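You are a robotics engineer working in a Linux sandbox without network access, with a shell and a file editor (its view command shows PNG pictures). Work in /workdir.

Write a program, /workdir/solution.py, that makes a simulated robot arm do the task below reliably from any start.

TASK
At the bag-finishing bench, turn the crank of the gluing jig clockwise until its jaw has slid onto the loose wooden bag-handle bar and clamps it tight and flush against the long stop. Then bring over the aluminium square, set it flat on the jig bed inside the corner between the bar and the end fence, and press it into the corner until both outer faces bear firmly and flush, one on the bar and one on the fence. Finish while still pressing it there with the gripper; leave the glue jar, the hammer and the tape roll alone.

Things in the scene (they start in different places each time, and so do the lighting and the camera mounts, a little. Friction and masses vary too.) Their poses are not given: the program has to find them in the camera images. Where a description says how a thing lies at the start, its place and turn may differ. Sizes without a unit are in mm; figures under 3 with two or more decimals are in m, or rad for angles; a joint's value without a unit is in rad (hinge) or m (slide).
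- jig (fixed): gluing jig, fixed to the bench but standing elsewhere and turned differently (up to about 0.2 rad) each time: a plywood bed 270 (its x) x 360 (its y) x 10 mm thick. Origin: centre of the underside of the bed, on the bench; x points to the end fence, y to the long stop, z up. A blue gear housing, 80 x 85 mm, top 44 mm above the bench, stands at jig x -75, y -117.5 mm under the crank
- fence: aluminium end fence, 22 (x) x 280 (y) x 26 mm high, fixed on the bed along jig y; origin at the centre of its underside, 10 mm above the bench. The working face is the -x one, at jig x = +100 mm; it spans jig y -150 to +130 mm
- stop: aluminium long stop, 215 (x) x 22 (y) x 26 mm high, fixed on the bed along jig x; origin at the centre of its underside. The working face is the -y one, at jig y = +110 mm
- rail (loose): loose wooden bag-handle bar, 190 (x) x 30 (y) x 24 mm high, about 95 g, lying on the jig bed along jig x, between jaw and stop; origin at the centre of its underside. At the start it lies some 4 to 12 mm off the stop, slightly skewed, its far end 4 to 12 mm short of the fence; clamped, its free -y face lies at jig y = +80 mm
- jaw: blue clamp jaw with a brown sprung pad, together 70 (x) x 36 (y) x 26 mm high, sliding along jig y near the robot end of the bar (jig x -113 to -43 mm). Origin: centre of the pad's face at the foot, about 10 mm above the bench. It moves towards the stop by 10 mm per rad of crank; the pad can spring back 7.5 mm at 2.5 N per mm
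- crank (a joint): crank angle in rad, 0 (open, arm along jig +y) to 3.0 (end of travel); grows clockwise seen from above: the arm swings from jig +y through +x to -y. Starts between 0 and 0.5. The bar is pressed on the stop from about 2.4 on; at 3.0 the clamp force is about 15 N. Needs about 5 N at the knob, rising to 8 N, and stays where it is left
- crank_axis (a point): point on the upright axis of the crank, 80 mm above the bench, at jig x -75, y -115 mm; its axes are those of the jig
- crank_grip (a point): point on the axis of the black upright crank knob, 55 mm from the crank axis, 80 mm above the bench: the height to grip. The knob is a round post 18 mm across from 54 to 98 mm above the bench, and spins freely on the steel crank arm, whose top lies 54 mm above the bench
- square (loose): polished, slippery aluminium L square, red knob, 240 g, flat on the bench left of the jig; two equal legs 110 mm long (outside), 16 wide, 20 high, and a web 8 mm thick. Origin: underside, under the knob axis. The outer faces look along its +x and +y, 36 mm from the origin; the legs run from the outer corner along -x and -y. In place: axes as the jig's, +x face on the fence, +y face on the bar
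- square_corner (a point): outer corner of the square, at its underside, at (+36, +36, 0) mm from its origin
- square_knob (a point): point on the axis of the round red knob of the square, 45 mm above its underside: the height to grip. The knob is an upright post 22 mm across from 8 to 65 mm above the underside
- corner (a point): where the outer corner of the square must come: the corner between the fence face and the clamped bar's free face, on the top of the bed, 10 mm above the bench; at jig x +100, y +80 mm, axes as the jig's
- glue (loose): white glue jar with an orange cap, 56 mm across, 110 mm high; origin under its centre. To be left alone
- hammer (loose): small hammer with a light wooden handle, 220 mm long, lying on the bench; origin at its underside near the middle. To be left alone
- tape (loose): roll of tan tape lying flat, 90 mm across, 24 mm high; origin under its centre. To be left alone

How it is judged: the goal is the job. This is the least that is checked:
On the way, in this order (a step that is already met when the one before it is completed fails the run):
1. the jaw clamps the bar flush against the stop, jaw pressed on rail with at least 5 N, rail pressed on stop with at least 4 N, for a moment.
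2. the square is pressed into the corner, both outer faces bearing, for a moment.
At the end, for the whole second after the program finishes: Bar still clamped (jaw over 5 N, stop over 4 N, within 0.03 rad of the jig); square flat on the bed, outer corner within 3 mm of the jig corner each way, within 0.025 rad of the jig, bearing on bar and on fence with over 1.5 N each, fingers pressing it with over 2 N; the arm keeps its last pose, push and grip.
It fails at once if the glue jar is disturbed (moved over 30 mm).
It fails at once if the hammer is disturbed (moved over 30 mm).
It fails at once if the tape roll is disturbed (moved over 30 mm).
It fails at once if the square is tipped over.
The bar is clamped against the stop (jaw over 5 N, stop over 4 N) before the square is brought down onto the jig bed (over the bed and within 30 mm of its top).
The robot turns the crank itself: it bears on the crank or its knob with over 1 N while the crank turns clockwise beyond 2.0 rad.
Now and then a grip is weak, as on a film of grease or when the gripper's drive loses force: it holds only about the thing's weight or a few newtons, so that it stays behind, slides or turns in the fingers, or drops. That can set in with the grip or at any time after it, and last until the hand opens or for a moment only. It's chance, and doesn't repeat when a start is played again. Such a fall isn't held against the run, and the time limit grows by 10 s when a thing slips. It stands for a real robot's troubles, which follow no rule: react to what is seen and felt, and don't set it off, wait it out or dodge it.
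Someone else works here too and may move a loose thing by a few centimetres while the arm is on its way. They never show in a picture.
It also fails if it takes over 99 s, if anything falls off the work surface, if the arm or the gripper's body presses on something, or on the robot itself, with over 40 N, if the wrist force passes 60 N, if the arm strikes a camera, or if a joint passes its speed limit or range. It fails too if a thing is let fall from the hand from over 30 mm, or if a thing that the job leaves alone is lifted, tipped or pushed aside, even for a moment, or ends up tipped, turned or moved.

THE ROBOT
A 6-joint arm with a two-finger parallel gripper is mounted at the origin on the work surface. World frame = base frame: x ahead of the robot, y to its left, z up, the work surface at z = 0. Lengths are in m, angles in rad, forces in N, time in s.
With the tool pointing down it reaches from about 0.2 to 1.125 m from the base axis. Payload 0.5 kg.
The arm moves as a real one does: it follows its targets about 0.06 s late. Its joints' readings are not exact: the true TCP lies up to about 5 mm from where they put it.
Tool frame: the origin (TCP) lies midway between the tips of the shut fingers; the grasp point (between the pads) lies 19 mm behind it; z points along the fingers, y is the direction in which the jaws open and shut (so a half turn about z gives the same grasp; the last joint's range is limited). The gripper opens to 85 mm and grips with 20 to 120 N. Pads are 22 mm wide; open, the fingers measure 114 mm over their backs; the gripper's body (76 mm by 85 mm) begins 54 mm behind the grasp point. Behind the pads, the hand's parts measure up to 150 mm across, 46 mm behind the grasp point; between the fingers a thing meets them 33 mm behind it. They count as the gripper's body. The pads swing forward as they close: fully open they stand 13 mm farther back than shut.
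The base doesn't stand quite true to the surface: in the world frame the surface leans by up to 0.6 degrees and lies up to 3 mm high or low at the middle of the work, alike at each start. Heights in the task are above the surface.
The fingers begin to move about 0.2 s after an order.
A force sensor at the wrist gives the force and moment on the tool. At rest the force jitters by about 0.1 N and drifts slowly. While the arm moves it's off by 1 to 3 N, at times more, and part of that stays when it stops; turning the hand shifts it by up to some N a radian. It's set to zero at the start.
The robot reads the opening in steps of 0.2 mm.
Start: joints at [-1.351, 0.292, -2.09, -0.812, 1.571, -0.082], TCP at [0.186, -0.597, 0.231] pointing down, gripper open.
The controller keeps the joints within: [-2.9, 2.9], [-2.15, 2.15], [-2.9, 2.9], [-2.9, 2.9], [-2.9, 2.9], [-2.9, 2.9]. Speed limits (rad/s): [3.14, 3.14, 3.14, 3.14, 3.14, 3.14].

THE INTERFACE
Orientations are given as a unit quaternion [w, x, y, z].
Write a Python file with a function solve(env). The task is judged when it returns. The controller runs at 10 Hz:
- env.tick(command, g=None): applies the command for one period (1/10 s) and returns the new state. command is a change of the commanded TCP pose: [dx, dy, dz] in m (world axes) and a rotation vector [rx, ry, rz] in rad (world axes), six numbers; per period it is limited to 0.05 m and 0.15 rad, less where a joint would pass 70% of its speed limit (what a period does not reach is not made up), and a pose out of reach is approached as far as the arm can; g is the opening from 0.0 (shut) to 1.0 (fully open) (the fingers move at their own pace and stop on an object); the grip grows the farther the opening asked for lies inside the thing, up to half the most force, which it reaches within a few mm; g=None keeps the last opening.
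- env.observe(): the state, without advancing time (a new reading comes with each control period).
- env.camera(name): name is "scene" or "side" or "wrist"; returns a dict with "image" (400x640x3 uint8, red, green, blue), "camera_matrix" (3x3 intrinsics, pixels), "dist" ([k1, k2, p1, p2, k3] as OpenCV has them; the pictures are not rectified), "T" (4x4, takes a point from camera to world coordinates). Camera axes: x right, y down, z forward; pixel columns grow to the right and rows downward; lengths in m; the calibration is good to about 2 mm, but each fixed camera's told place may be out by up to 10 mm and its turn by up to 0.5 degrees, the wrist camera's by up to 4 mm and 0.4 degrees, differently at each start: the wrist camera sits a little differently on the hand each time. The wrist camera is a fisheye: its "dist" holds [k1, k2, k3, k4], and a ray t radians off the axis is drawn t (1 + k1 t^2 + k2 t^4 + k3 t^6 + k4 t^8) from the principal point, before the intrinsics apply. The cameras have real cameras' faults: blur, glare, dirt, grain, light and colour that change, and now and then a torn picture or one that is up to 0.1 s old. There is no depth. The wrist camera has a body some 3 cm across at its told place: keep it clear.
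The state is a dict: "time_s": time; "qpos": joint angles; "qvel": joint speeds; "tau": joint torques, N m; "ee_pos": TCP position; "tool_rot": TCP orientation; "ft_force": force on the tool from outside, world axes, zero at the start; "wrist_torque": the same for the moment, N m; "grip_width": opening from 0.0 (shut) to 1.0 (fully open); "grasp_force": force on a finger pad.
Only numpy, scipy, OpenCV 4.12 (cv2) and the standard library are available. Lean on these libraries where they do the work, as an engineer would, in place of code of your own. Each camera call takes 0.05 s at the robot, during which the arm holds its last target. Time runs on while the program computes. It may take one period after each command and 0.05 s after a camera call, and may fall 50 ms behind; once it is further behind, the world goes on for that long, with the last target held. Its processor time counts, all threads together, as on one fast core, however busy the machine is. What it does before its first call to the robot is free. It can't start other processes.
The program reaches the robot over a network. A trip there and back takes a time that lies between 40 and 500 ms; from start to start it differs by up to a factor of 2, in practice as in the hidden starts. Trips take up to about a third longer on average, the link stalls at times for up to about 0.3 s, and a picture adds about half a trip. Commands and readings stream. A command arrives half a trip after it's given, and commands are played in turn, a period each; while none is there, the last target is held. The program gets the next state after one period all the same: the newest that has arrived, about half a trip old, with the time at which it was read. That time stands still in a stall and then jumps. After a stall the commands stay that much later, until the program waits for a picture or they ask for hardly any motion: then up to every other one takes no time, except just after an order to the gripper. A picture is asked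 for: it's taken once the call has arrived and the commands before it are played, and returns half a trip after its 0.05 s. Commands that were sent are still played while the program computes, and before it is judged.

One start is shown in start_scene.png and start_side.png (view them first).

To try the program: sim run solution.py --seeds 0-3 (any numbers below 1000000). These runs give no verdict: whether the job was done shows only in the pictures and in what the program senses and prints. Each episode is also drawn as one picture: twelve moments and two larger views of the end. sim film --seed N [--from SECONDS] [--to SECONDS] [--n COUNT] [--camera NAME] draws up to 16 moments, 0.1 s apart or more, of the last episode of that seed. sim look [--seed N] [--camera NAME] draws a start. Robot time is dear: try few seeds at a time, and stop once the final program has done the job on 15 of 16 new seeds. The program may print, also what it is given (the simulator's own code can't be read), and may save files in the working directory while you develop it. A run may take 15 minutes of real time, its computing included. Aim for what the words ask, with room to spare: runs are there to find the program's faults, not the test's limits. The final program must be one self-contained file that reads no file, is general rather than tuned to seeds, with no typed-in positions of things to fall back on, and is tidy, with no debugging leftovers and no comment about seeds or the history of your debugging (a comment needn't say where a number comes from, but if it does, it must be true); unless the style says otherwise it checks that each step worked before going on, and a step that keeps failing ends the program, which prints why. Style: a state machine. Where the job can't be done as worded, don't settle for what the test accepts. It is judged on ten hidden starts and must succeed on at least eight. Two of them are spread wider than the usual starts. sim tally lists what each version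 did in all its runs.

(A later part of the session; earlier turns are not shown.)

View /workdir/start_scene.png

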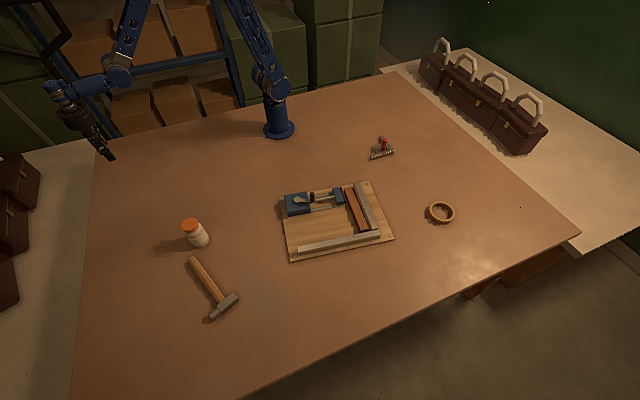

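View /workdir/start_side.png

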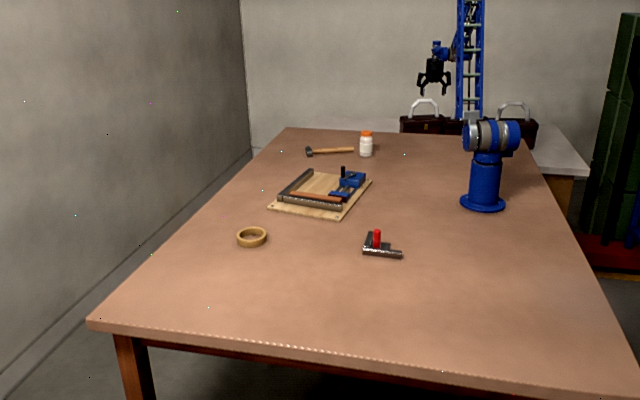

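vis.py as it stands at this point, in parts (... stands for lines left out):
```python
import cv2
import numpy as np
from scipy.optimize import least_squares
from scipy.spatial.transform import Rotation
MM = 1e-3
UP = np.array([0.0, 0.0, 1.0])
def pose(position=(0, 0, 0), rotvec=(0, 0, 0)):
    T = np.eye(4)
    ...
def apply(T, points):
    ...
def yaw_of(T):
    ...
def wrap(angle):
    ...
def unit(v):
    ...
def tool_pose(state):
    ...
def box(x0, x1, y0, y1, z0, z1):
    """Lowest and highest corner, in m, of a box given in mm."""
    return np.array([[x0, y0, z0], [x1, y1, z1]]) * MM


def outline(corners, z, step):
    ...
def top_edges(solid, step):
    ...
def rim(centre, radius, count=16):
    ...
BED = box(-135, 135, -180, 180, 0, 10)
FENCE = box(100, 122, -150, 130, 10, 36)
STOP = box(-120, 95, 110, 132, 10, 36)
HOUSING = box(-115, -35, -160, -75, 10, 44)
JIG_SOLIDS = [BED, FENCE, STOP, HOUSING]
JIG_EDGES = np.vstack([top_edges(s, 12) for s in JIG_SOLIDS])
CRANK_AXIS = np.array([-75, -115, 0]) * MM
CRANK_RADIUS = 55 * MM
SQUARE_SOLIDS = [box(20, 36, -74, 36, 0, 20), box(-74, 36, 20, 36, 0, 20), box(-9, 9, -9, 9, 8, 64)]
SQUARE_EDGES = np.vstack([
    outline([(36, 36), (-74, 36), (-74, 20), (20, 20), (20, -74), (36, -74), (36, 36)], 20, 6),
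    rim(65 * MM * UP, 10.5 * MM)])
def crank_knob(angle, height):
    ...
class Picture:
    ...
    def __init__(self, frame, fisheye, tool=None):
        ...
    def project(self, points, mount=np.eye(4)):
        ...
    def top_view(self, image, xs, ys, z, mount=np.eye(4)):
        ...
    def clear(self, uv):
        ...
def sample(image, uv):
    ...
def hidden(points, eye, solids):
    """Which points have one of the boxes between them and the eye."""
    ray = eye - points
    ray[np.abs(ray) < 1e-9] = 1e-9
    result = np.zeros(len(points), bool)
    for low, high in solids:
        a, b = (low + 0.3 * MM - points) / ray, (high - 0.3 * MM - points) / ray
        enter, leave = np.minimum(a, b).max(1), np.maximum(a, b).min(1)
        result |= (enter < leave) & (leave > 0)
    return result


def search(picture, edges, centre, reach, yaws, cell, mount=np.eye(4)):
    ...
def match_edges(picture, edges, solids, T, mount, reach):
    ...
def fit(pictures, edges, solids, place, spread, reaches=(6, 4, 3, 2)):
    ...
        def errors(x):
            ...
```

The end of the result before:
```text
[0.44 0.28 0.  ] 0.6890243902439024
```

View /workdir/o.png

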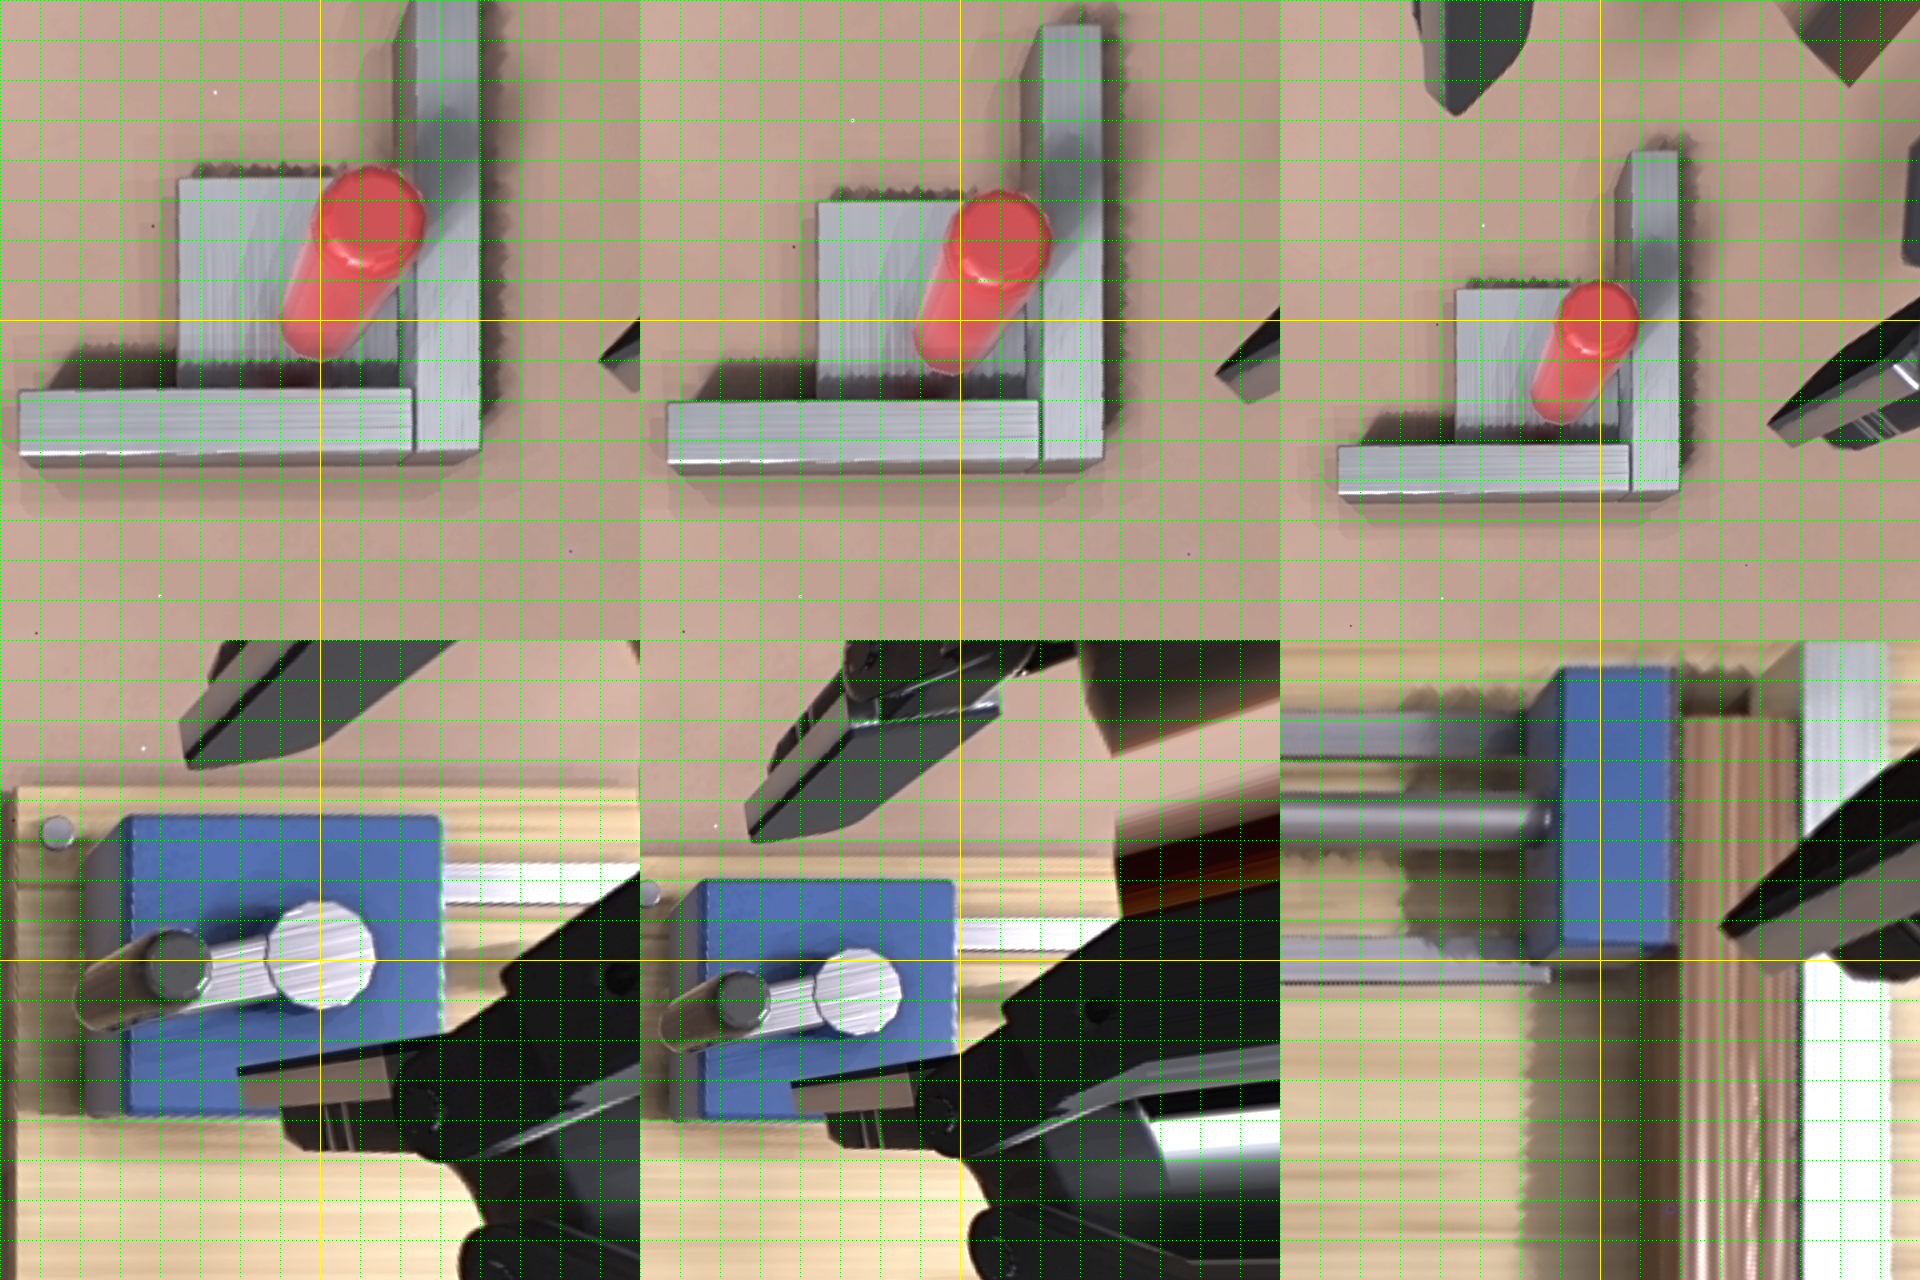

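```bash
cd /workdir; cat > solution.py <<'E'
"""Clamp the handle bar in the gluing jig, then press the square into the corner beside it.

Things are found by fitting their known edges to camera pictures: roughly with a fixed camera, finely
with the wrist camera. Contacts are made under force feedback. The job is a state machine (class Job)
in which every state checks its result and names the state to go on with or to fall back to.
"""
from collections import Counter, deque
from itertools import product

import cv2
import numpy as np
from scipy.optimize import least_squares
from scipy.spatial.transform import Rotation

MM = 1e-3
UP = np.array([0.0, 0.0, 1.0])
PERIOD = 0.1
FULL_OPENING = 85 * MM
MAX_FAILURES = 4                        # of any one state

# Heights of the TCP above the bench, or above the square's underside.
TRAVEL_HEIGHT = 200 * MM
CRANK_CLEAR_HEIGHT = 115 * MM
CRANK_GRIP_HEIGHT = 69 * MM
SQUARE_CLEAR_HEIGHT = 72 * MM
SQUARE_GRIP_HEIGHT = 29 * MM

# Heights of the carried square's underside.
CARRY_LOW = 75 * MM
CARRY_OVER_JAR = 150 * MM

CRANK_GOAL = 2.98
CRANK_TIGHT = 2.85                      # the jaw presses with about 11 N here
SET_DOWN_GAP = 6 * MM                   # from the bar and from the fence
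PRESS = np.array([12.0, 12.0, -7.0])    # final force on the square, along the jig's axes


# ------------------------------------------------------------------------------------------ geometry

def pose(position=(0, 0, 0), rotvec=(0, 0, 0)):
    T = np.eye(4)
    T[:3, :3] = Rotation.from_rotvec(rotvec).as_matrix()
    T[:3, 3] = position
    return T


def apply(T, points):
    return np.asarray(points) @ T[:3, :3].T + T[:3, 3]


def relative(frame, T):
    """Pose T as seen from frame."""
    return np.linalg.solve(frame, T)


def rotvec_of(T):
    return Rotation.from_matrix(T[:3, :3]).as_rotvec()


def yaw_of(T):
    return np.arctan2(T[1, 0], T[0, 0])


def tilt_of(T):
    return np.arccos(min(abs(T[2, 2]), 1.0))


def wrap(angle):
    return (angle + np.pi) % (2 * np.pi) - np.pi


def unit(v):
    return v / np.maximum(np.linalg.norm(v, axis=-1, keepdims=True), 1e-12)


def hand(frame, position, yaw):
    """Tool pose that points down the frame's z axis, with its camera on the side given by yaw."""
    return frame @ pose(position, yaw * UP) @ pose(rotvec=(np.pi, 0, 0))


def twist_of(tool):
    """Turn of a downward hand against the arm's plane, which the last joint has to make."""
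    return wrap(yaw_of(tool) - np.arctan2(tool[1, 3], tool[0, 3]))


# ------------------------------------------------------------------------------ shapes of the things
# An edge model has one row for each sample: a point (m) and the edge's direction there.

def box(x0, x1, y0, y1, z0, z1):
    """Lowest and highest corner, in m, of a box given in mm."""
    return np.array([[x0, y0, z0], [x1, y1, z1]]) * MM


def outline(corners, z, step):
    """Edge model of a level polyline given in mm."""
    rows = []
    corners = np.c_[corners, np.full(len(corners), z)]
    for a, b in zip(corners, corners[1:]):
        n = max(int(np.linalg.norm(b - a) / step), 1)
        rows += [np.r_[(a + (b - a) * (i + 0.5) / n) * MM, unit(b - a)] for i in range(n)]
    return np.array(rows)


def top_edges(solid):
    (x0, y0, _), (x1, y1, z) = solid / MM
    return outline([(x0, y0), (x1, y0), (x1, y1), (x0, y1), (x0, y0)], z, 12)


def rim(centre, radius):
    """Edge model of a level circle."""
    angles = np.linspace(0, 2 * np.pi, 16, endpoint=False)
    outward = np.c_[np.cos(angles), np.sin(angles), 0 * angles]
    return np.c_[centre + radius * outward, np.cross(UP, outward)]


JIG_SOLIDS = [box(-135, 135, -180, 180, 0, 10),     # bed
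              box(100, 122, -150, 130, 10, 36),     # fence
              box(-120, 95, 110, 132, 10, 36),      # stop
              box(-115, -35, -160, -75, 10, 44)]    # gear housing
JIG_EDGES = np.vstack([top_edges(solid) for solid in JIG_SOLIDS])
CLAMPED_BAR_EDGE = outline([(-35, 80), (70, 80)], 34, 4)
CRANK_AXIS = np.array([-75, -115, 0]) * MM
CRANK_RADIUS = 55 * MM
SEAT = np.array([100 - 36, 80 - 36, 10]) * MM       # the square's origin when it is in the corner

SQUARE_SOLIDS = [box(20, 36, -74, 36, 0, 20), box(-74, 36, 20, 36, 0, 20),     # legs
                 box(-36, 20, -36, 20, 0, 8), box(-10, 10, -10, 10, 8, 64)]    # web and knob
SQUARE_EDGES = np.vstack([
    outline([(35.7, 35.7), (-73.7, 35.7), (-73.7, 20.3), (20.3, 20.3), (20.3, -73.7), (35.7, -73.7),
             (35.7, 35.7)], 20, 6),
    outline([(-35.7, 20), (-35.7, -35.7), (20, -35.7)], 8, 6),
    rim(65 * MM * UP, 10 * MM)])


def crank_frame(angle):
    """Frame on the bench under the crank's knob, x pointing away from the axis, in the jig's frame."""
    return pose(CRANK_AXIS, (np.pi / 2 - angle) * UP) @ pose((CRANK_RADIUS, 0, 0))


def finger_solids(width):
    """Boxes in the tool frame that enclose the fingers and their links."""
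    half, tip = width / 2 / MM, 3 - 13 * (width / FULL_OPENING) ** 2
    return [box(-15, 15, half - 2, half + 19, -60, tip), box(-15, 15, -half - 19, 2 - half, -60, tip),
            box(-23, 23, half - 8, 80, -110, -42), box(-23, 23, -80, 8 - half, -110, -42),
            box(-40, 40, -45, 45, -140, -78)]


# -------------------------------------------------------------------------------------------- vision

def sample(image, uv):
    return cv2.remap(image, uv.astype(np.float32), None, cv2.INTER_LINEAR, borderMode=cv2.BORDER_REPLICATE)


def hidden(points, eye, solids):
    """Which points have one of the boxes between them and the eye."""
    ray = eye - points
    ray[np.abs(ray) < 1e-9] = 1e-9
    result = np.zeros(len(points), bool)
    for low, high in solids:
        a, b = (low + 0.5 * MM - points) / ray, (high - 0.5 * MM - points) / ray
        enter, leave = np.minimum(a, b).max(1), np.maximum(a, b).min(1)
        result |= (enter < leave) & (leave > 0)
    return result


class Picture:
    """A camera image and its calibration; for the wrist camera also the hand's pose and opening."""

    def __init__(self, frame, tool=None, width=None):
        self.K, self.dist = frame["camera_matrix"], frame["dist"]
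        self.told = self.camera = frame["T"]
        self.tool, self.width = tool, width
        self.log_rgb = cv2.GaussianBlur(np.log(frame["image"].astype(np.float32) + 12), (0, 0), 0.7)
        r, g, b = np.moveaxis(self.log_rgb, -1, 0)
        # Colour weighs more than brightness, which shadows and wood grain disturb.
        self.tones = np.dstack([(r + g + b) / 3, 3 * (r - g), 2 * (g - b)])

    def correct(self, mount):
        """Allow for the camera sitting at pose mount relative to its told place."""
        self.camera = self.told @ mount
        return self

    def eye(self, frame):
        return relative(frame, self.camera)[:3, 3]

    def project(self, points):
        p = apply(np.linalg.inv(self.camera), points).reshape(-1, 3)
        if self.tool is None:
            uv = cv2.projectPoints(p, np.zeros(3), np.zeros(3), self.K, self.dist)[0]
        else:
            uv = cv2.fisheye.distortPoints(p[:, None, :2] / np.maximum(p[:, None, 2:], MM), self.K, self.dist)
        return uv.reshape(*np.shape(points)[:-1], 2)

    def top_view(self, xs, ys, z):
        """The tones laid onto a level plane: rows run along x and columns along y."""
        grid = np.stack(np.meshgrid(xs, ys, [z], indexing="ij"), -1)[:, :, 0]
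        return sample(self.tones, self.project(grid))

    def trace(self, edges, T):
        """Pixels and normals of a model at pose T, and which of them are in view, clear of the fingers."""
        points = apply(T, edges[:, :3])
        uv = self.project(points)
        tangent = unit(self.project(apply(T, edges[:, :3] + MM * edges[:, 3:])) - uv)
        seen = ((uv > 6) & (uv < np.array(self.tones.shape[1::-1]) - 7)).all(1)
        seen &= ~hidden(apply(np.linalg.inv(self.tool), points), self.eye(self.tool), finger_solids(self.width))
        return uv, tangent[:, ::-1] * [1, -1], seen


def search(picture, edges, centre, reach, yaws, cell):
    """Level pose near centre at which a model lies best along the picture's edges, and its score (to 1)."""
    shifts = int(reach / cell)
    size = int(np.linalg.norm(edges[:, :2], axis=1).max() / cell) + 2
    span = np.arange(-shifts - size, shifts + size + 1) * cell
    scores = np.zeros((len(yaws), 2 * shifts + 1, 2 * shifts + 1), np.float32)
    for z in np.unique(edges[:, 2]):
        top = cv2.GaussianBlur(picture.top_view(centre[0] + span, centre[1] + span, centre[2] + z), (0, 0), 1.0)
        gx, gy = np.gradient(top, axis=(0, 1))
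        xx, yy, xy = (gx * gx).sum(-1), (gy * gy).sum(-1), (gx * gy).sum(-1)
        # Cosine and sine of twice the edges' direction, fading where the picture is flat.
        cos2, sin2 = [np.lib.stride_tricks.sliding_window_view(m / (xx + yy + 0.03 ** 2), scores.shape[1:])
                      for m in (yy - xx, -2 * xy)]
        level = edges[edges[:, 2] == z]
        for score, yaw in zip(scores, yaws):
            i, j, _ = (np.rint(apply(pose(rotvec=yaw * UP), level[:, :3]) / cell).astype(int) + size).T
            twice = 2 * (yaw + np.arctan2(level[:, 4], level[:, 3])).astype(np.float32)
            score += np.tensordot(np.cos(twice), cos2[i, j], 1) + np.tensordot(np.sin(twice), sin2[i, j], 1)
    k, i, j = np.unravel_index(scores.argmax(), scores.shape)
    return pose(centre + np.array([i - shifts, j - shifts, 0]) * cell, yaws[k] * UP), scores.max() / len(edges)


def match_edges(picture, edges, solids, T, reach):
    """Pair a model's visible points with the image edges that cross their normals within reach pixels.

    Returns the paired points, their pixels and normals, and the number of visible points.
    """
    uv, normal, seen = picture.trace(edges, T)
    seen &= ~hidden(edges[:, :3], picture.eye(T), solids)
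    steps = np.arange(-reach - 1, reach + 1.1, 0.5)
    line = uv[:, None] + steps[:, None] * normal[:, None]
    along = normal[:, None, ::-1] * [1, -1]
    profile = np.mean([sample(picture.tones, line + s * along) for s in range(-3, 4)], 0)
    strength = np.linalg.norm(profile[:, 2:] - profile[:, :-2], axis=-1)
    left, mid, right, steps = strength[:, :-2], strength[:, 1:-1], strength[:, 2:], steps[2:-2]
    peaks = mid * ((mid >= left) & (mid > right)) * np.exp(-0.5 * (steps / (0.6 * reach)) ** 2)
    best = np.arange(len(uv)), peaks.argmax(1)
    bend = np.minimum(left[best] - 2 * mid[best] + right[best], -1e-6)
    offset = steps[best[1]] + 0.25 * (left[best] - right[best]) / bend
    found = seen & (peaks[best] > 0.02)
    return edges[found, :3], (uv + offset[:, None] * normal)[found], normal[found], seen.sum()


def fit(pictures, edges, solids, guess, spread, reaches=(6, 4, 3, 2)):
    """Refine a model's pose in wrist pictures; returns it and the share of visible points that agree.

    spread tells how far the guess may be out: shift and turn in the model's frame. Six more values
    set the camera's mount free in the same way, and leave the pictures corrected for it.
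    """
    spread = np.maximum(spread, 1e-6)

    def place(x):
        if len(x) > 6:
            mount = pose(x[6:9], x[9:])
            for picture in pictures:
                picture.correct(mount)
        return guess @ pose(x[:3], x[3:6])

    def errors(x):
        T = place(x)
        return np.concatenate([np.zeros(0)] + [
            ((picture.project(apply(T, points)) - uv) * normal).sum(1)
            for picture, (points, uv, normal, _) in zip(pictures, matches) if len(points)])

    z = np.zeros(len(spread))
    for reach in reaches:
        matches = [match_edges(picture, edges, solids, place(z * spread), reach) for picture in pictures]
        z = least_squares(lambda z: np.r_[errors(z * spread), z / 2], z, loss="cauchy", f_scale=reach / 4,
                          max_nfev=6).x
    agreeing = (np.abs(errors(z * spread)) < 1.2).sum()
    return place(z * spread), agreeing / max(sum(match[3] for match in matches), len(edges) / 4)


def crank_angle(picture, jig):
    """Crank angle at which the dark knob and the arm show best, and how well they show (0 to 1)."""
    arm = np.vstack([outline([(-38, y), (-12, y)], 54, 5) for y in (-9, 9)])
    cap = rim(97 * MM * UP, 8.5 * MM)
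    core = np.vstack([rim(z * MM * UP, 5 * MM) for z in (70, 82, 94)])
    brightness = picture.log_rgb.max(-1)
    angles, contrasts, levels = np.arange(-0.15, 3.2, 0.0125), [], []
    for angle in angles:
        T = jig @ crank_frame(angle)
        side = unit(np.cross(UP, picture.eye(T))) * 9 * MM
        flanks = [np.r_[s * side + z * MM * UP, UP] for s in (-1, 1) for z in range(58, 96, 5)]
        uv, normal, seen = picture.trace(np.vstack([arm, cap, flanks]), T)
        across = sample(picture.tones, np.stack([uv + 1.5 * normal, uv - 1.5 * normal]))
        contrasts.append(np.mean(seen * np.tanh(np.linalg.norm(across[0] - across[1], axis=-1) / 0.4)))
        uv, _, seen = picture.trace(core, T)
        levels.append(np.where(seen, sample(brightness, uv[None])[0], brightness.max()).mean())
    darkness = np.clip((np.median(levels) - levels) / 0.5, 0, 1)
    scores = 0.6 * np.array(contrasts) + 0.4 * darkness
    return angles[scores.argmax()], scores.max()


def colour_spots(picture, measure, z, size, count):
    """The places within the arm's reach, at height z, where measure(redness, yellowness) peaks."""
    cell = 4 * MM
    xs, ys = np.arange(0.15, 1.0, cell), np.arange(-0.8, 0.8, cell)
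    top = picture.top_view(xs, ys, z)
    strength = cv2.GaussianBlur(measure(top[..., 1] / 3, top[..., 2] / 2), (0, 0), size / 3 / cell)
    i, j = np.nonzero(strength == cv2.dilate(strength, np.ones((21, 21))))
    return [np.array([xs[i[k]], ys[j[k]], 0.0]) for k in np.argsort(-strength[i, j])[:count]]


# ----------------------------------------------------------------------------------------------- arm

class Arm:
    """Turns absolute tool poses into the controller's steps, and gives the readings in handy forms."""

    def __init__(self, env):
        self.env = env
        self.state = env.observe()
        self.target = self.tool
        self.mount = np.eye(4)
        self.fresh = True

    @property
    def tool(self):
        turn = Rotation.from_quat(self.state["tool_rot"], scalar_first=True)
        return pose(self.state["ee_pos"], turn.as_rotvec())

    @property
    def force(self):
        return np.array(self.state["ft_force"])

    @property
    def moment(self):
        return np.array(self.state["wrist_torque"])

    @property
    def width(self):
        return self.state["grip_width"] * FULL_OPENING

    def holds(self, diameter, least_force=15.0):
        return abs(self.width - diameter) < 5 * MM and self.state["grasp_force"] > least_force

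    def step(self, target, width=None):
        command = np.r_[target[:3, 3] - self.target[:3, 3], rotvec_of(target @ np.linalg.inv(self.target))]
        before = self.state["time_s"]
        self.state = self.env.tick(command, None if width is None else width / FULL_OPENING)
        self.target, self.fresh = target, self.state["time_s"] > before

    def wait(self, seconds):
        for _ in range(round(seconds / PERIOD)):
            self.step(self.target)

    def move(self, goal, speed=0.3, width=None, go_on=lambda: True):
        """Go smoothly along a straight line; returns False if go_on() cut the move short."""
        start = self.target
        shift = goal[:3, 3] - start[:3, 3]
        turn = wrap(yaw_of(goal) - yaw_of(start))
        turn += 2 * np.pi * np.round((twist_of(goal) - twist_of(start) - turn) / (2 * np.pi))
        lean = rotvec_of(pose(rotvec=-turn * UP) @ goal @ np.linalg.inv(start))
        distance = np.linalg.norm(shift)
        seconds = max(1.5 * distance / speed, 2.5 * np.sqrt(distance), 1.3 * abs(turn), 2 * np.linalg.norm(lean))
        for u in (1 - np.cos(np.linspace(0, np.pi, int(seconds / PERIOD) + 3)[1:])) / 2:
            target = pose(rotvec=u * turn * UP) @ pose(rotvec=u * lean) @ start
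            target[:3, 3] = start[:3, 3] + u * shift
            self.step(target, width)
            if not go_on():
                return False
        return True

    def settle(self, tolerance=2.5 * MM):
        """Wait until the free arm has come to rest at its target; returns whether it did."""
        self.wait(0.2)
        for _ in range(18):
            self.step(self.target)
            off = np.linalg.norm(self.state["ee_pos"] - self.target[:3, 3])
            if off < tolerance and np.abs(self.state["qvel"]).max() < 0.03:
                return True
        return off < 5 * MM

    def unload(self):
        """Bring the target back to where the hand is, so that it doesn't spring on letting go."""
        self.wait(0.3)
        self.move(self.tool)

    def set_fingers(self, width):
        """Order an opening and wait until the fingers have reached it or have stopped on something."""
        widths = deque([self.width], maxlen=3)
        for tick in range(25):
            self.step(self.target, width)
            if self.fresh:
                widths.append(self.width)
            if tick >= 7 and np.ptp(widths) < 0.5 * MM or abs(self.width - width) < MM:
                return

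    def look(self, camera="wrist"):
        frame = self.env.camera(camera)
        self.state = self.env.observe()
        return Picture(frame, self.tool, self.width).correct(self.mount) if camera == "wrist" else Picture(frame)


# ------------------------------------------------------------------------------------- state machine

class StepFailed(Exception):
    """A state's check failed; the job goes on with the state given as retry."""

    def __init__(self, why, retry):
        super().__init__(why)
        self.retry = retry


class Job:
    """Each state is a method that returns the next state, or None when the job is done."""

    def __init__(self, env):
        self.arm = Arm(env)
        self.cameras = deque(["scene", "side"])
        self.jig = self.square = None   # poses in the world
        self.jar = None                 # place of the glue jar
        self.crank = 0.25               # crank angle; the middle of its starting range until it is seen
        self.leads = []                 # places at which to look for the square
        self.grasp = None               # pose of the square in the tool frame
        self.free_force = self.free_moment = None   # wrist readings while the hand touches nothing

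    def run(self):
        state, failures = self.find_jig, Counter()
        while state:
            name = state.__name__
            try:
                state = state()
            except StepFailed as failure:
                failures[name] += 1
                print(f"{self.arm.state['time_s']:.1f} s, {name}: {failure}")
                if failures[name] >= MAX_FAILURES:
                    print(f"Giving up: {name} failed {MAX_FAILURES} times.")
                    return
                state = failure.retry
        print(f"Done at {self.arm.state['time_s']:.1f} s: the bar is clamped and the square is pressed home.")

    # --- the jig

    def find_jig(self):
        """Find the jig roughly, anywhere in front of the robot, with a fixed camera."""
        picture = self.arm.look(self.cameras[0])
        self.jig, score = search(picture, JIG_EDGES, np.array([0.6, 0, 0]), 0.4, np.arange(-0.48, 0.5, 0.04), 5 * MM)
        if score < 0.35:
            self.cameras.rotate()
            raise StepFailed("the jig is not to be seen", self.find_jig)
        return self.measure_jig

    def measure_jig(self):
        """Turn the wrist above the jig: the pictures give both the jig's pose and the camera's mount."""
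        arm, pictures = self.arm, []
        for yaw in (-0.9, 0.1, 1.1):
            arm.move(hand(self.jig, (0, 0, 0.28), yaw))
            arm.settle()
            pictures.append(arm.look())
        yaws = yaw_of(self.jig) + np.arange(-0.12, 0.13, 0.02)
        rough, _ = search(pictures[1], JIG_EDGES, self.jig[:3, 3], 60 * MM, yaws, 2.5 * MM)
        spread = [0.01] * 5 + [0.03] + [0.003] * 3 + [0.005] * 3
        jig, agreement = fit(pictures, JIG_EDGES, JIG_SOLIDS, rough, spread, (10, 6, 4, 3, 2))
        mount = relative(pictures[0].told, pictures[0].camera)
        if agreement < 0.55 or tilt_of(jig) > 0.04 or np.linalg.norm(mount[:3, 3]) > 8 * MM:
            self.cameras.rotate()
            raise StepFailed(f"the jig's edges don't fit ({agreement:.0%} agree)", self.find_jig)
        self.jig, arm.mount = jig, mount
        return self.read_crank

    def refit_jig(self, picture):
        """Take up the arm's small position error, which changes from place to place."""
        spread = [2 * MM, 2 * MM, 0.2 * MM, 0, 0, 0]
        jig, agreement = fit([picture], JIG_EDGES, JIG_SOLIDS, self.jig, spread, (4, 3, 2))
        if agreement > 0.45:
            self.jig = jig

    # --- the crank

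    def crank_hand(self, angle, height, outward=0.0):
        """Hand pose at the crank's knob, with the jaws closing along the knob's path."""
        return hand(self.jig @ crank_frame(angle), (outward, 0, height), 0)

    def read_crank(self):
        arm = self.arm
        arm.move(self.crank_hand(self.crank, TRAVEL_HEIGHT, -CRANK_RADIUS), width=FULL_OPENING)
        arm.settle()
        picture = arm.look()
        self.refit_jig(picture)
        angle, score = crank_angle(picture, self.jig)
        if score < 0.5:
            self.crank += 0.4 if self.crank < 1.5 else -0.4
            raise StepFailed("the crank's knob is not to be seen", self.read_crank)
        self.crank = angle
        return self.check_bar if angle >= CRANK_TIGHT else self.grip_crank

    def grip_crank(self):
        arm = self.arm
        arm.move(self.crank_hand(self.crank, CRANK_CLEAR_HEIGHT), width=55 * MM)
        arm.settle()
        self.free_force = arm.force
        if arm.move(self.crank_hand(self.crank, CRANK_GRIP_HEIGHT), 0.06, go_on=self.untouched):
            arm.settle(1.5 * MM)
            arm.set_fingers(8 * MM)
            if arm.holds(18 * MM):
                return self.turn_crank
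        raise StepFailed("no firm grip on the crank's knob", self.leave_crank)

    def turn_crank(self):
        """Lead the knob round to the end of its travel, giving way to forces across its path."""
        arm, start = self.arm, self.crank
        lead, outward, height = start, 0.0, CRANK_GRIP_HEIGHT
        while lead < CRANK_GOAL + 0.3:
            if arm.fresh:
                lead += np.clip(min(0.02 + lead - start, (CRANK_GOAL - lead) / 3), 0.012, 0.06)
            arm.step(self.crank_hand(lead, height, outward))
            x, y, _ = relative(self.jig, arm.tool)[:3, 3] - CRANK_AXIS
            self.crank = lead + wrap(np.arctan2(x, y) - lead)
            force = (arm.force - self.free_force) @ (self.jig @ crank_frame(self.crank))[:3, :3]
            if not arm.holds(18 * MM, least_force=3):
                raise StepFailed("the crank's knob slipped in the fingers", self.leave_crank)
            if self.crank >= CRANK_GOAL or self.crank > CRANK_TIGHT and force[1] > 14:
                break
            if np.linalg.norm(force) > 32:
                raise StepFailed("the crank resists too hard", self.leave_crank)
            if arm.fresh:
                excess = force - np.clip(force, -3, 3)
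                outward += 0.025 * MM * excess[0]
                height += 0.025 * MM * excess[2]
        if self.crank < CRANK_TIGHT:
            raise StepFailed("the crank stopped short", self.leave_crank)
        return self.leave_crank

    def leave_crank(self):
        arm = self.arm
        arm.unload()
        arm.set_fingers(55 * MM)
        arm.move(pose(55 * MM * UP) @ arm.target)
        return self.read_crank

    def check_bar(self):
        """Look straight down on the bar's free face, which must lie where the clamp puts it."""
        arm = self.arm
        arm.move(hand(self.jig, (0, 0.06, TRAVEL_HEIGHT), 0))
        arm.settle()
        picture = arm.look()
        self.refit_jig(picture)
        bar, agreement = fit([picture], CLAMPED_BAR_EDGE, [], self.jig, [0, 3 * MM, 0, 0, 0, 0.03])
        offsets = apply(relative(self.jig, bar), CLAMPED_BAR_EDGE[:, :3])[:, 1] - CLAMPED_BAR_EDGE[:, 1]
        if agreement < 0.5 or np.abs(offsets).max() > 2.5 * MM:
            raise StepFailed("the bar is not seen flush against the stop", self.check_bar)
        return self.spot_square

    # --- fetching the square

    def untouched(self):
        return np.linalg.norm(self.arm.force - self.free_force) < 9

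    def on_bench(self, place, yaw=0.0):
        """Pose on the bench, whose plane the jig gives, at the x and y of place."""
        x, y, _ = apply(np.linalg.inv(self.jig), place)
        return self.jig @ pose((x, y, 0), (yaw - yaw_of(self.jig)) * UP)

    def spot_square(self):
        """Collect likely places of the square from a fixed camera's red spots, and note the jar's cap."""
        picture = self.arm.look(self.cameras[0])
        self.cameras.rotate()
        if self.jar is None:
            self.jar = colour_spots(picture, np.add, 110 * MM, 56 * MM, 1)[0]
        spots = colour_spots(picture, lambda red, yellow: red - np.maximum(yellow, 0), 45 * MM, 22 * MM, 4)
        yaws = np.arange(-np.pi, np.pi, 0.1)
        found = [search(picture, SQUARE_EDGES, spot, 40 * MM, yaws, 3 * MM) for spot in spots]
        ranks = np.argsort([0.1 * rank - score for rank, (_, score) in enumerate(found)])
        self.leads = [spots[rank] for rank in ranks[:2]]
        return self.find_square

    def see_square(self, near, reach):
        """The square's pose in a new wrist picture, or None. On the jig it may lie raised or aslant."""
        picture = self.arm.look()
        on_jig = (np.abs(apply(np.linalg.inv(self.jig), near)[:2]) < JIG_SOLIDS[0][1, :2] + 0.09).all()
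        floor, best, best_agreement = self.on_bench(near)[:3, 3], None, 0.0
        levels = [(search(picture, SQUARE_EDGES, floor + z * UP, reach, np.arange(-np.pi, np.pi, 0.05), 2 * MM), z)
                  for z in ((0, 0.01, 0.022, 0.035) if on_jig else (0,))]
        (rough, _), z = max(levels, key=lambda level: level[0][1])
        level = self.on_bench(rough[:3, 3], yaw_of(rough)) @ pose(z * UP)
        tries = [(level, [0.005, 0.005, 0.004, 0, 0, 0.05], (8, 5, 3, 2))]
        tries += [(level @ pose(rotvec=(a, b, 0)), [0.01, 0.01, 0.015, 0.15, 0.15, 0.1], (16, 12, 8, 5, 3, 2))
                  for a, b in product((0, -0.25, 0.25), repeat=2)]
        for guess, spread, reaches in tries:
            square, agreement = fit([picture], SQUARE_EDGES, SQUARE_SOLIDS, guess, spread, reaches)
            if best is None or agreement > best_agreement + (0.1 if best_agreement > 0.6 else 0):
                best, best_agreement = square, agreement
            if best_agreement > 0.75:
                break
        return best if best_agreement > 0.55 and tilt_of(best) < 0.6 else None

    def find_square(self):
        """Look down on the next likely place."""
        arm, place = self.arm, self.leads.pop(0)
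        arm.move(hand(self.on_bench(place), (0, 0, TRAVEL_HEIGHT), -0.5), width=FULL_OPENING)
        arm.settle()
        self.square = self.see_square(place, 80 * MM)
        if self.square is None:
            raise StepFailed("the square is not there", self.find_square if self.leads else self.spot_square)
        return self.approach_square

    def square_hand(self, height):
        """Hand pose at the square's knob. The jaws close along its diagonal, so that a pad will push it
        home, unless the wrist's range or the glue jar asks for the grip across."""
        for yaw in (-np.pi / 4, np.pi / 4):
            tool = hand(self.square, (0, 0, height), yaw)
            jar = apply(np.linalg.inv(tool), self.jar)
            if abs(twist_of(tool)) < 2.6 and (abs(jar[0]) > 0.06 or abs(jar[1]) > 0.11):
                return tool
        return min((hand(self.square, (0, 0, height), yaw) for yaw in (-np.pi / 4, np.pi / 4)),
                   key=lambda tool: abs(twist_of(tool)))

    def follow_square(self):
        """Look again at close range; returns how far the square is from where it was last seen."""
        before = self.square[:3, 3]
        square = self.see_square(before, 50 * MM)
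        if square is None:
            self.leads = [before]
            raise StepFailed("lost sight of the square", self.withdraw)
        self.square = square
        return np.linalg.norm((square[:3, 3] - before)[:2])

    def approach_square(self):
        self.arm.move(self.square_hand(SQUARE_CLEAR_HEIGHT + 10 * MM), 0.2, width=70 * MM)
        self.arm.settle()
        if self.follow_square() > 8 * MM:
            raise StepFailed("the square has moved", self.approach_square)
        return self.grip_square

    def grip_square(self):
        arm, self.leads = self.arm, [self.square[:3, 3]]
        self.free_force = arm.force
        arm.move(self.square_hand(SQUARE_CLEAR_HEIGHT))
        if not arm.move(self.square_hand(SQUARE_GRIP_HEIGHT), 0.06, go_on=self.untouched):
            raise StepFailed("the fingers struck something", self.withdraw)
        arm.settle(1.2 * MM)
        aimed_at = self.square
        if self.follow_square() > 4 * MM:
            raise StepFailed("the square has moved", self.withdraw)
        self.grasp = relative(arm.target, aimed_at)
        arm.set_fingers(10 * MM)
        if not arm.holds(22 * MM):
            raise StepFailed("no firm grip on the square's knob", self.let_go)
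        return self.lift_square

    def see_grasp(self):
        """Update the held square's pose from a wrist picture; returns whether it still sits as gripped."""
        for _ in range(2):
            picture = self.arm.look()
            held, agreement = fit([picture], SQUARE_EDGES, SQUARE_SOLIDS, picture.tool @ self.grasp,
                                  [0.003, 0.003, 0.002, 0, 0, 0.05], (10, 6, 4, 3, 2))
            grasp = relative(picture.tool, held)
            if agreement > 0.5 and np.linalg.norm(grasp[:3, 3] - self.grasp[:3, 3]) < 6 * MM:
                self.grasp = grasp
                return True
        return False

    def holding_at(self, square):
        """Hand pose that puts the held square at the given pose."""
        return square @ np.linalg.inv(self.grasp)

    def lift_square(self):
        """Lift a little and see that the square comes along."""
        arm = self.arm
        arm.move(pose(18 * MM * UP) @ arm.target, 0.1)
        arm.settle(4 * MM)
        if not (arm.holds(22 * MM) and self.see_grasp()):
            arm.move(pose(-17 * MM * UP) @ arm.target, 0.04, go_on=self.untouched)
            raise StepFailed("the square stayed behind", self.let_go)
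        return self.carry_square

    def carry_square(self):
        """Carry the square to above its place: low, unless the glue jar stands near the way."""
        arm = self.arm
        x, y = SEAT[:2] - SET_DOWN_GAP
        way = np.linspace(self.square[:3, 3], apply(self.jig, SEAT), 30)
        height = CARRY_LOW if np.linalg.norm((way - self.jar)[:, :2], axis=1).min() > 0.15 else CARRY_OVER_JAR
        raised = self.on_bench(self.square[:3, 3], yaw_of(self.square)) @ pose(height * UP)
        for square in (raised, self.jig @ pose((x, y, height)), self.jig @ pose((x, y, 50 * MM))):
            if not arm.move(self.holding_at(square), 0.25, go_on=lambda: arm.holds(22 * MM, least_force=0.2)):
                self.leads = [arm.tool[:3, 3]]
                raise StepFailed("the square slipped from the fingers", self.put_down)
        arm.settle()
        self.free_force, self.free_moment = arm.force, arm.moment
        self.leads = [apply(self.jig, SEAT)]
        if not (arm.holds(22 * MM) and self.see_grasp()):
            raise StepFailed("the square is loose in the fingers", self.put_down)
        return self.set_square_down

    # --- pressing it home

    def feel_down(self, depth, speed):
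        """Lower the hand until what it holds bears on something; returns whether it does."""
        arm = self.arm
        while depth > 0 and (arm.force - self.free_force)[2] < 3.5 and arm.width > 15 * MM:
            drop = speed * PERIOD * arm.fresh
            arm.step(pose(-drop * UP) @ arm.target)
            depth -= drop
        return (arm.force - self.free_force)[2] >= 3.5

    def set_square_down(self):
        arm = self.arm
        above = self.jig @ pose(SEAT - (SET_DOWN_GAP, SET_DOWN_GAP, 0))
        arm.move(self.holding_at(above @ pose(32 * MM * UP)))
        arm.settle(1.5 * MM)
        if not arm.move(self.holding_at(above @ pose(4 * MM * UP)), 0.035, go_on=self.untouched):
            raise StepFailed("the square met something on its way down", self.let_go)
        if not self.feel_down(10 * MM, 6 * MM):
            raise StepFailed("the square doesn't bear on the bed", self.let_go)
        return self.press_on_bar

    def seat_error(self):
        """Pose of the held square relative to its place in the corner."""
        return relative(self.jig @ pose(SEAT), self.arm.tool @ self.grasp)

    def push(self):
        """Force of the hand on the square, along the jig's axes."""
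        return (self.free_force - self.arm.force) @ self.jig[:3, :3]

    def bear(self, wanted, tolerance):
        """Move the hand until it pushes as wanted and stands still; an axis wanted as 0 keeps its place.

        The hand also turns with the moment about the knob, which lays the faces flush.
        """
        arm, places = self.arm, deque(maxlen=4)
        gains = np.array([0.03, 0.06, 0.025]) * MM      # per N and period; the arm is softest sideways
        for _ in range(90):
            error = (wanted - self.push()) * (wanted != 0)
            moment = (arm.moment - self.free_moment) @ self.jig[:3, 2]
            if not arm.holds(22 * MM) or (self.seat_error()[:3, 3] * (1, 1, -1)).max() > 6 * MM:
                raise StepFailed("the square's knob slipped in the fingers", self.let_go)
            if not arm.fresh:
                arm.step(arm.target)
                continue
            places.append(arm.state["ee_pos"])
            if np.abs(error).max() < tolerance and abs(moment) < 0.3 and len(places) == 4 \
                    and np.ptp(places, axis=0).max() < 0.2 * MM:
                return
            turn = np.clip(0.006 * (moment - np.clip(moment, -0.12, 0.12)), -0.002, 0.002)
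            target = arm.target @ pose(rotvec=-turn * UP)
            target[:3, 3] += self.jig[:3, :3] @ (gains * error)
            arm.step(target)
        raise StepFailed("the pressing force doesn't settle", self.let_go)

    def press_on_bar(self):
        self.arm.move(pose(self.jig[:3, :3] @ (SET_DOWN_GAP / 2, SET_DOWN_GAP, 0)) @ self.arm.target, 0.03)
        self.bear(np.array([0, 9.0, -4.0]), 2.5)
        return self.press_on_fence

    def press_on_fence(self):
        self.bear(PRESS, 1.5)
        return self.check_seat

    def check_seat(self):
        """The square must be seen in the corner, and the push must last while the arm holds still."""
        arm = self.arm
        seen = self.see_grasp()
        error = self.seat_error()
        if not seen or np.abs(error[:2, 3]).max() > 2.5 * MM or abs(yaw_of(error)) > 0.02:
            raise StepFailed("the square is not seen flush in the corner", self.let_go)
        arm.wait(0.6)
        if not arm.holds(22 * MM) or np.abs(self.push() - PRESS).max() > 4:
            raise StepFailed("the push has faded", self.press_on_fence)
        return None

    # --- recovery

    def put_down(self):
        """Lower a square that may still hang in the fingers until it stands."""
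        arm = self.arm
        arm.settle()
        self.free_force = arm.force
        self.feel_down(arm.tool[2, 3] - self.jig[2, 3] - 35 * MM, 12 * MM)
        return self.let_go

    def let_go(self):
        self.arm.unload()
        self.arm.set_fingers(60 * MM)
        return self.withdraw

    def withdraw(self):
        """Back straight out, clear of the knob and the jar, to look for the square anew."""
        arm = self.arm
        arm.move(pose(max(0.15 - arm.target[2, 3], 0) * UP) @ arm.target)
        return self.find_square


def solve(env):
    Job(env).run()
E
cat > mkdev.sh <<'E'
#!/bin/bash
cat solution.py rec.py devtail.py $1 > dev.py
E
cat > devtail.py <<'E'

np.set_printoptions(precision=1,suppress=True,linewidth=150)
_fit,_ca=fit,crank_angle
LOG=[]
def fit(p,e,s,g,sp,*a):
    T,q=_fit(p,e,s,g,sp,*a); d=relative(g,T)
    LOG.append('%s %.2f%s'%({len(JIG_EDGES):'jig',len(SQUARE_EDGES):'sq'}.get(len(e),'bar'),q,np.r_[d[:3,3],yaw_of(d)]*1e3)); return T,q
def crank_angle(p,j):
    r=_ca(p,j); LOG.append('crank %.3f %.2f'%r); return r
def _wrap(n):
    f=getattr(Job,n)
    def g(self):
        self.arm.env.tag=n
        try: return f(self)
        finally:
            x=''
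            if n=='turn_crank': x='%.3f'%self.crank
            if n=='spot_square': x='jar %s leads %s'%(self.jar[:2]*1e3,[l[:2]*1e3 for l in self.leads])
            if n=='grip_square': x='yaw %.2f at %s'%(yaw_of(self.square),relative(self.jig,self.square)[:3,3]*1e3)
            if n in('set_square_down','press_on_bar','press_on_fence','check_seat'):
                e=self.seat_error(); x='err %s rot %s push %s Mz %.2f'%(e[:3,3]*1e3,rotvec_of(e)*1e3,self.push(),(self.arm.moment-self.free_moment)[2])
            if x or LOG: print(' %.1f'%self.arm.state['time_s'],n,x,' | '.join(LOG))
            LOG.clear()
    g.__name__=n; setattr(Job,n,g)
for n in 'find_jig measure_jig read_crank grip_crank turn_crank leave_crank check_bar spot_square find_square approach_square grip_square lift_square carry_square set_square_down press_on_bar press_on_fence check_seat put_down let_go withdraw'.split(): _wrap(n)
def solve(env):
    env=Rec(env); j=Job(env)
    try: j.run()
    finally:
        env.shots[0]['jig']=j.jig; env.shots[0]['mount']=j.arm.mount; env.save('d')
E
chmod +x mkdev.sh; ./mkdev.sh; sim run dev.py --seeds 0-1
```

```text
seed 0: ran (57.09 s, 0.91 s of it while the program computed)
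  peaks (forces smoothed over 0.04 s; joint_speed as a share of its limit): {'wrist_N': 19.34, 'joint_speed': 0.33}
  printed:
     8.0 measure_jig  jig 0.90[ 3.6 -0.5  4.1  5.5]
     9.9 read_crank  jig 0.79[-0.5 -1.1 -0.  -0. ] | crank 0.288 0.62
     20.1 turn_crank 2.990 
     23.7 read_crank  jig 0.88[-0.   0.6  0.2 -0. ] | crank 3.000 0.79
     26.5 check_bar  jig 0.99[ 0.5  0.7 -0.2 -0. ] | bar 1.00[ 0.   0.6 -0.  -6.1]
     26.8 spot_square jar [ 418. -424.] leads [array([498., 312.]), array([ 362., -132.])] 
     29.9 find_square  sq 0.97[  0.8  -0.5   0.4 -18.7]
     31.7 approach_square  sq 0.89[ -0.4  -0.2  -0.6 -17.5]
     35.0 grip_square yaw 0.34 at [-138.8  448.8   -1.5] sq 0.53[ 1.9  0.8  7.4 15. ] | sq 0.48[-0.7 -2.4  0.2 36.6] | sq 0.84[-4.7  1.1 -0.3 30.3]
     36.0 lift_square  sq 0.95[-1.3 -0.1 -4.1 -6.1]
     40.8 carry_square  sq 0.67[1.3 0.7 3.2 1.6]
     44.0 set_square_down err [-5.2 -7.  -0. ] rot [-2.3 -3.7 -0.4] push [ 1.5 -0.7 -6.1] Mz -0.06 
     48.5 press_on_bar err [-3.5  0.1  0. ] rot [-9.2 -0.1 -8.3] push [-4.4  8.4 -6.4] Mz 0.13 
     54.8 press_on_fence err [0.2 0.3 1. ] rot [-14.9  14.6  -6. ] push [11.3 12.1 -5.8] Mz 0.06 
     55.6 check_seat err [-1.5 -0.4 -0.5] rot [-14.8  14.7   4. ] push [11.9 12.1 -6.6] Mz 0.05 sq 0.81[-1.7 -0.7 -1.5 10.1]
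    Done at 55.6 s: the bar is clamped and the square is pressed home.
    saved data/d_72624.pkl
seed 1: ran (58.52 s, 0.89 s of it while the program computed)
  peaks (forces smoothed over 0.04 s; joint_speed as a share of its limit): {'wrist_N': 18.23, 'joint_speed': 0.33}
  printed:
     8.5 measure_jig  jig 0.95[ 2.5 -2.   3.2 -0.5]
     10.4 read_crank  jig 1.00[-0.6 -0.6  0.  -0. ] | crank 0.288 0.80
     20.4 turn_crank 2.991 
     23.9 read_crank  jig 1.00[ 0.1 -0.1 -0.   0. ] | crank 3.000 0.90
     26.6 check_bar  jig 0.88[ 0.7  0.8 -0.4 -0. ] | bar 1.00[-0.  -0.2 -0.  -1. ]
     26.8 spot_square jar [682. 384.] leads [array([458., 436.]), array([654., 420.])] 
     29.7 find_square  sq 0.94[ 1.  -0.   0.8 10.5]
     31.3 approach_square  sq 0.89[-0.2  0.1 -0.  11.8]
     36.1 grip_square yaw 0.42 at [-47.2 476.9   0.6] sq 1.00[ 0.2 -0.   0.6 11.1]
     37.1 lift_square  sq 1.00[-0.1  0.6 -1.1 -0.7]
     41.9 carry_square  sq 0.98[ 0.2 -0.1 -0.2 -0.4]
     45.2 set_square_down err [-5.9 -6.7 -1.3] rot [-2.3 -2.8  0.4] push [ 1.2 -0.3 -4.9] Mz -0.03 
     50.8 press_on_bar err [-4.3 -0.1 -1.2] rot [-6.8  0.3 -4.8] push [-3.4  9.1 -6.4] Mz 0.12 
     56.3 press_on_fence err [ 0.  -0.1 -0.4] rot [-12.1  11.7  -3.4] push [11.1 11.8 -6.6] Mz 0.04 
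     57.1 check_seat err [-1.4 -0.2 -1. ] rot [-12.1  11.8   3.2] push [11.2 11.8 -6.8] Mz 0.06 sq 0.67[-1.4 -0.1 -0.6  6.6]
    Done at 57.1 s: the bar is clamped and the square is pressed home.
    saved data/d_95893.pkl
seed 0 drawn, picture: /workdir/pics/film_8_0.png
seed 1 drawn, picture: /workdir/pics/film_8_1.png
2 run
```

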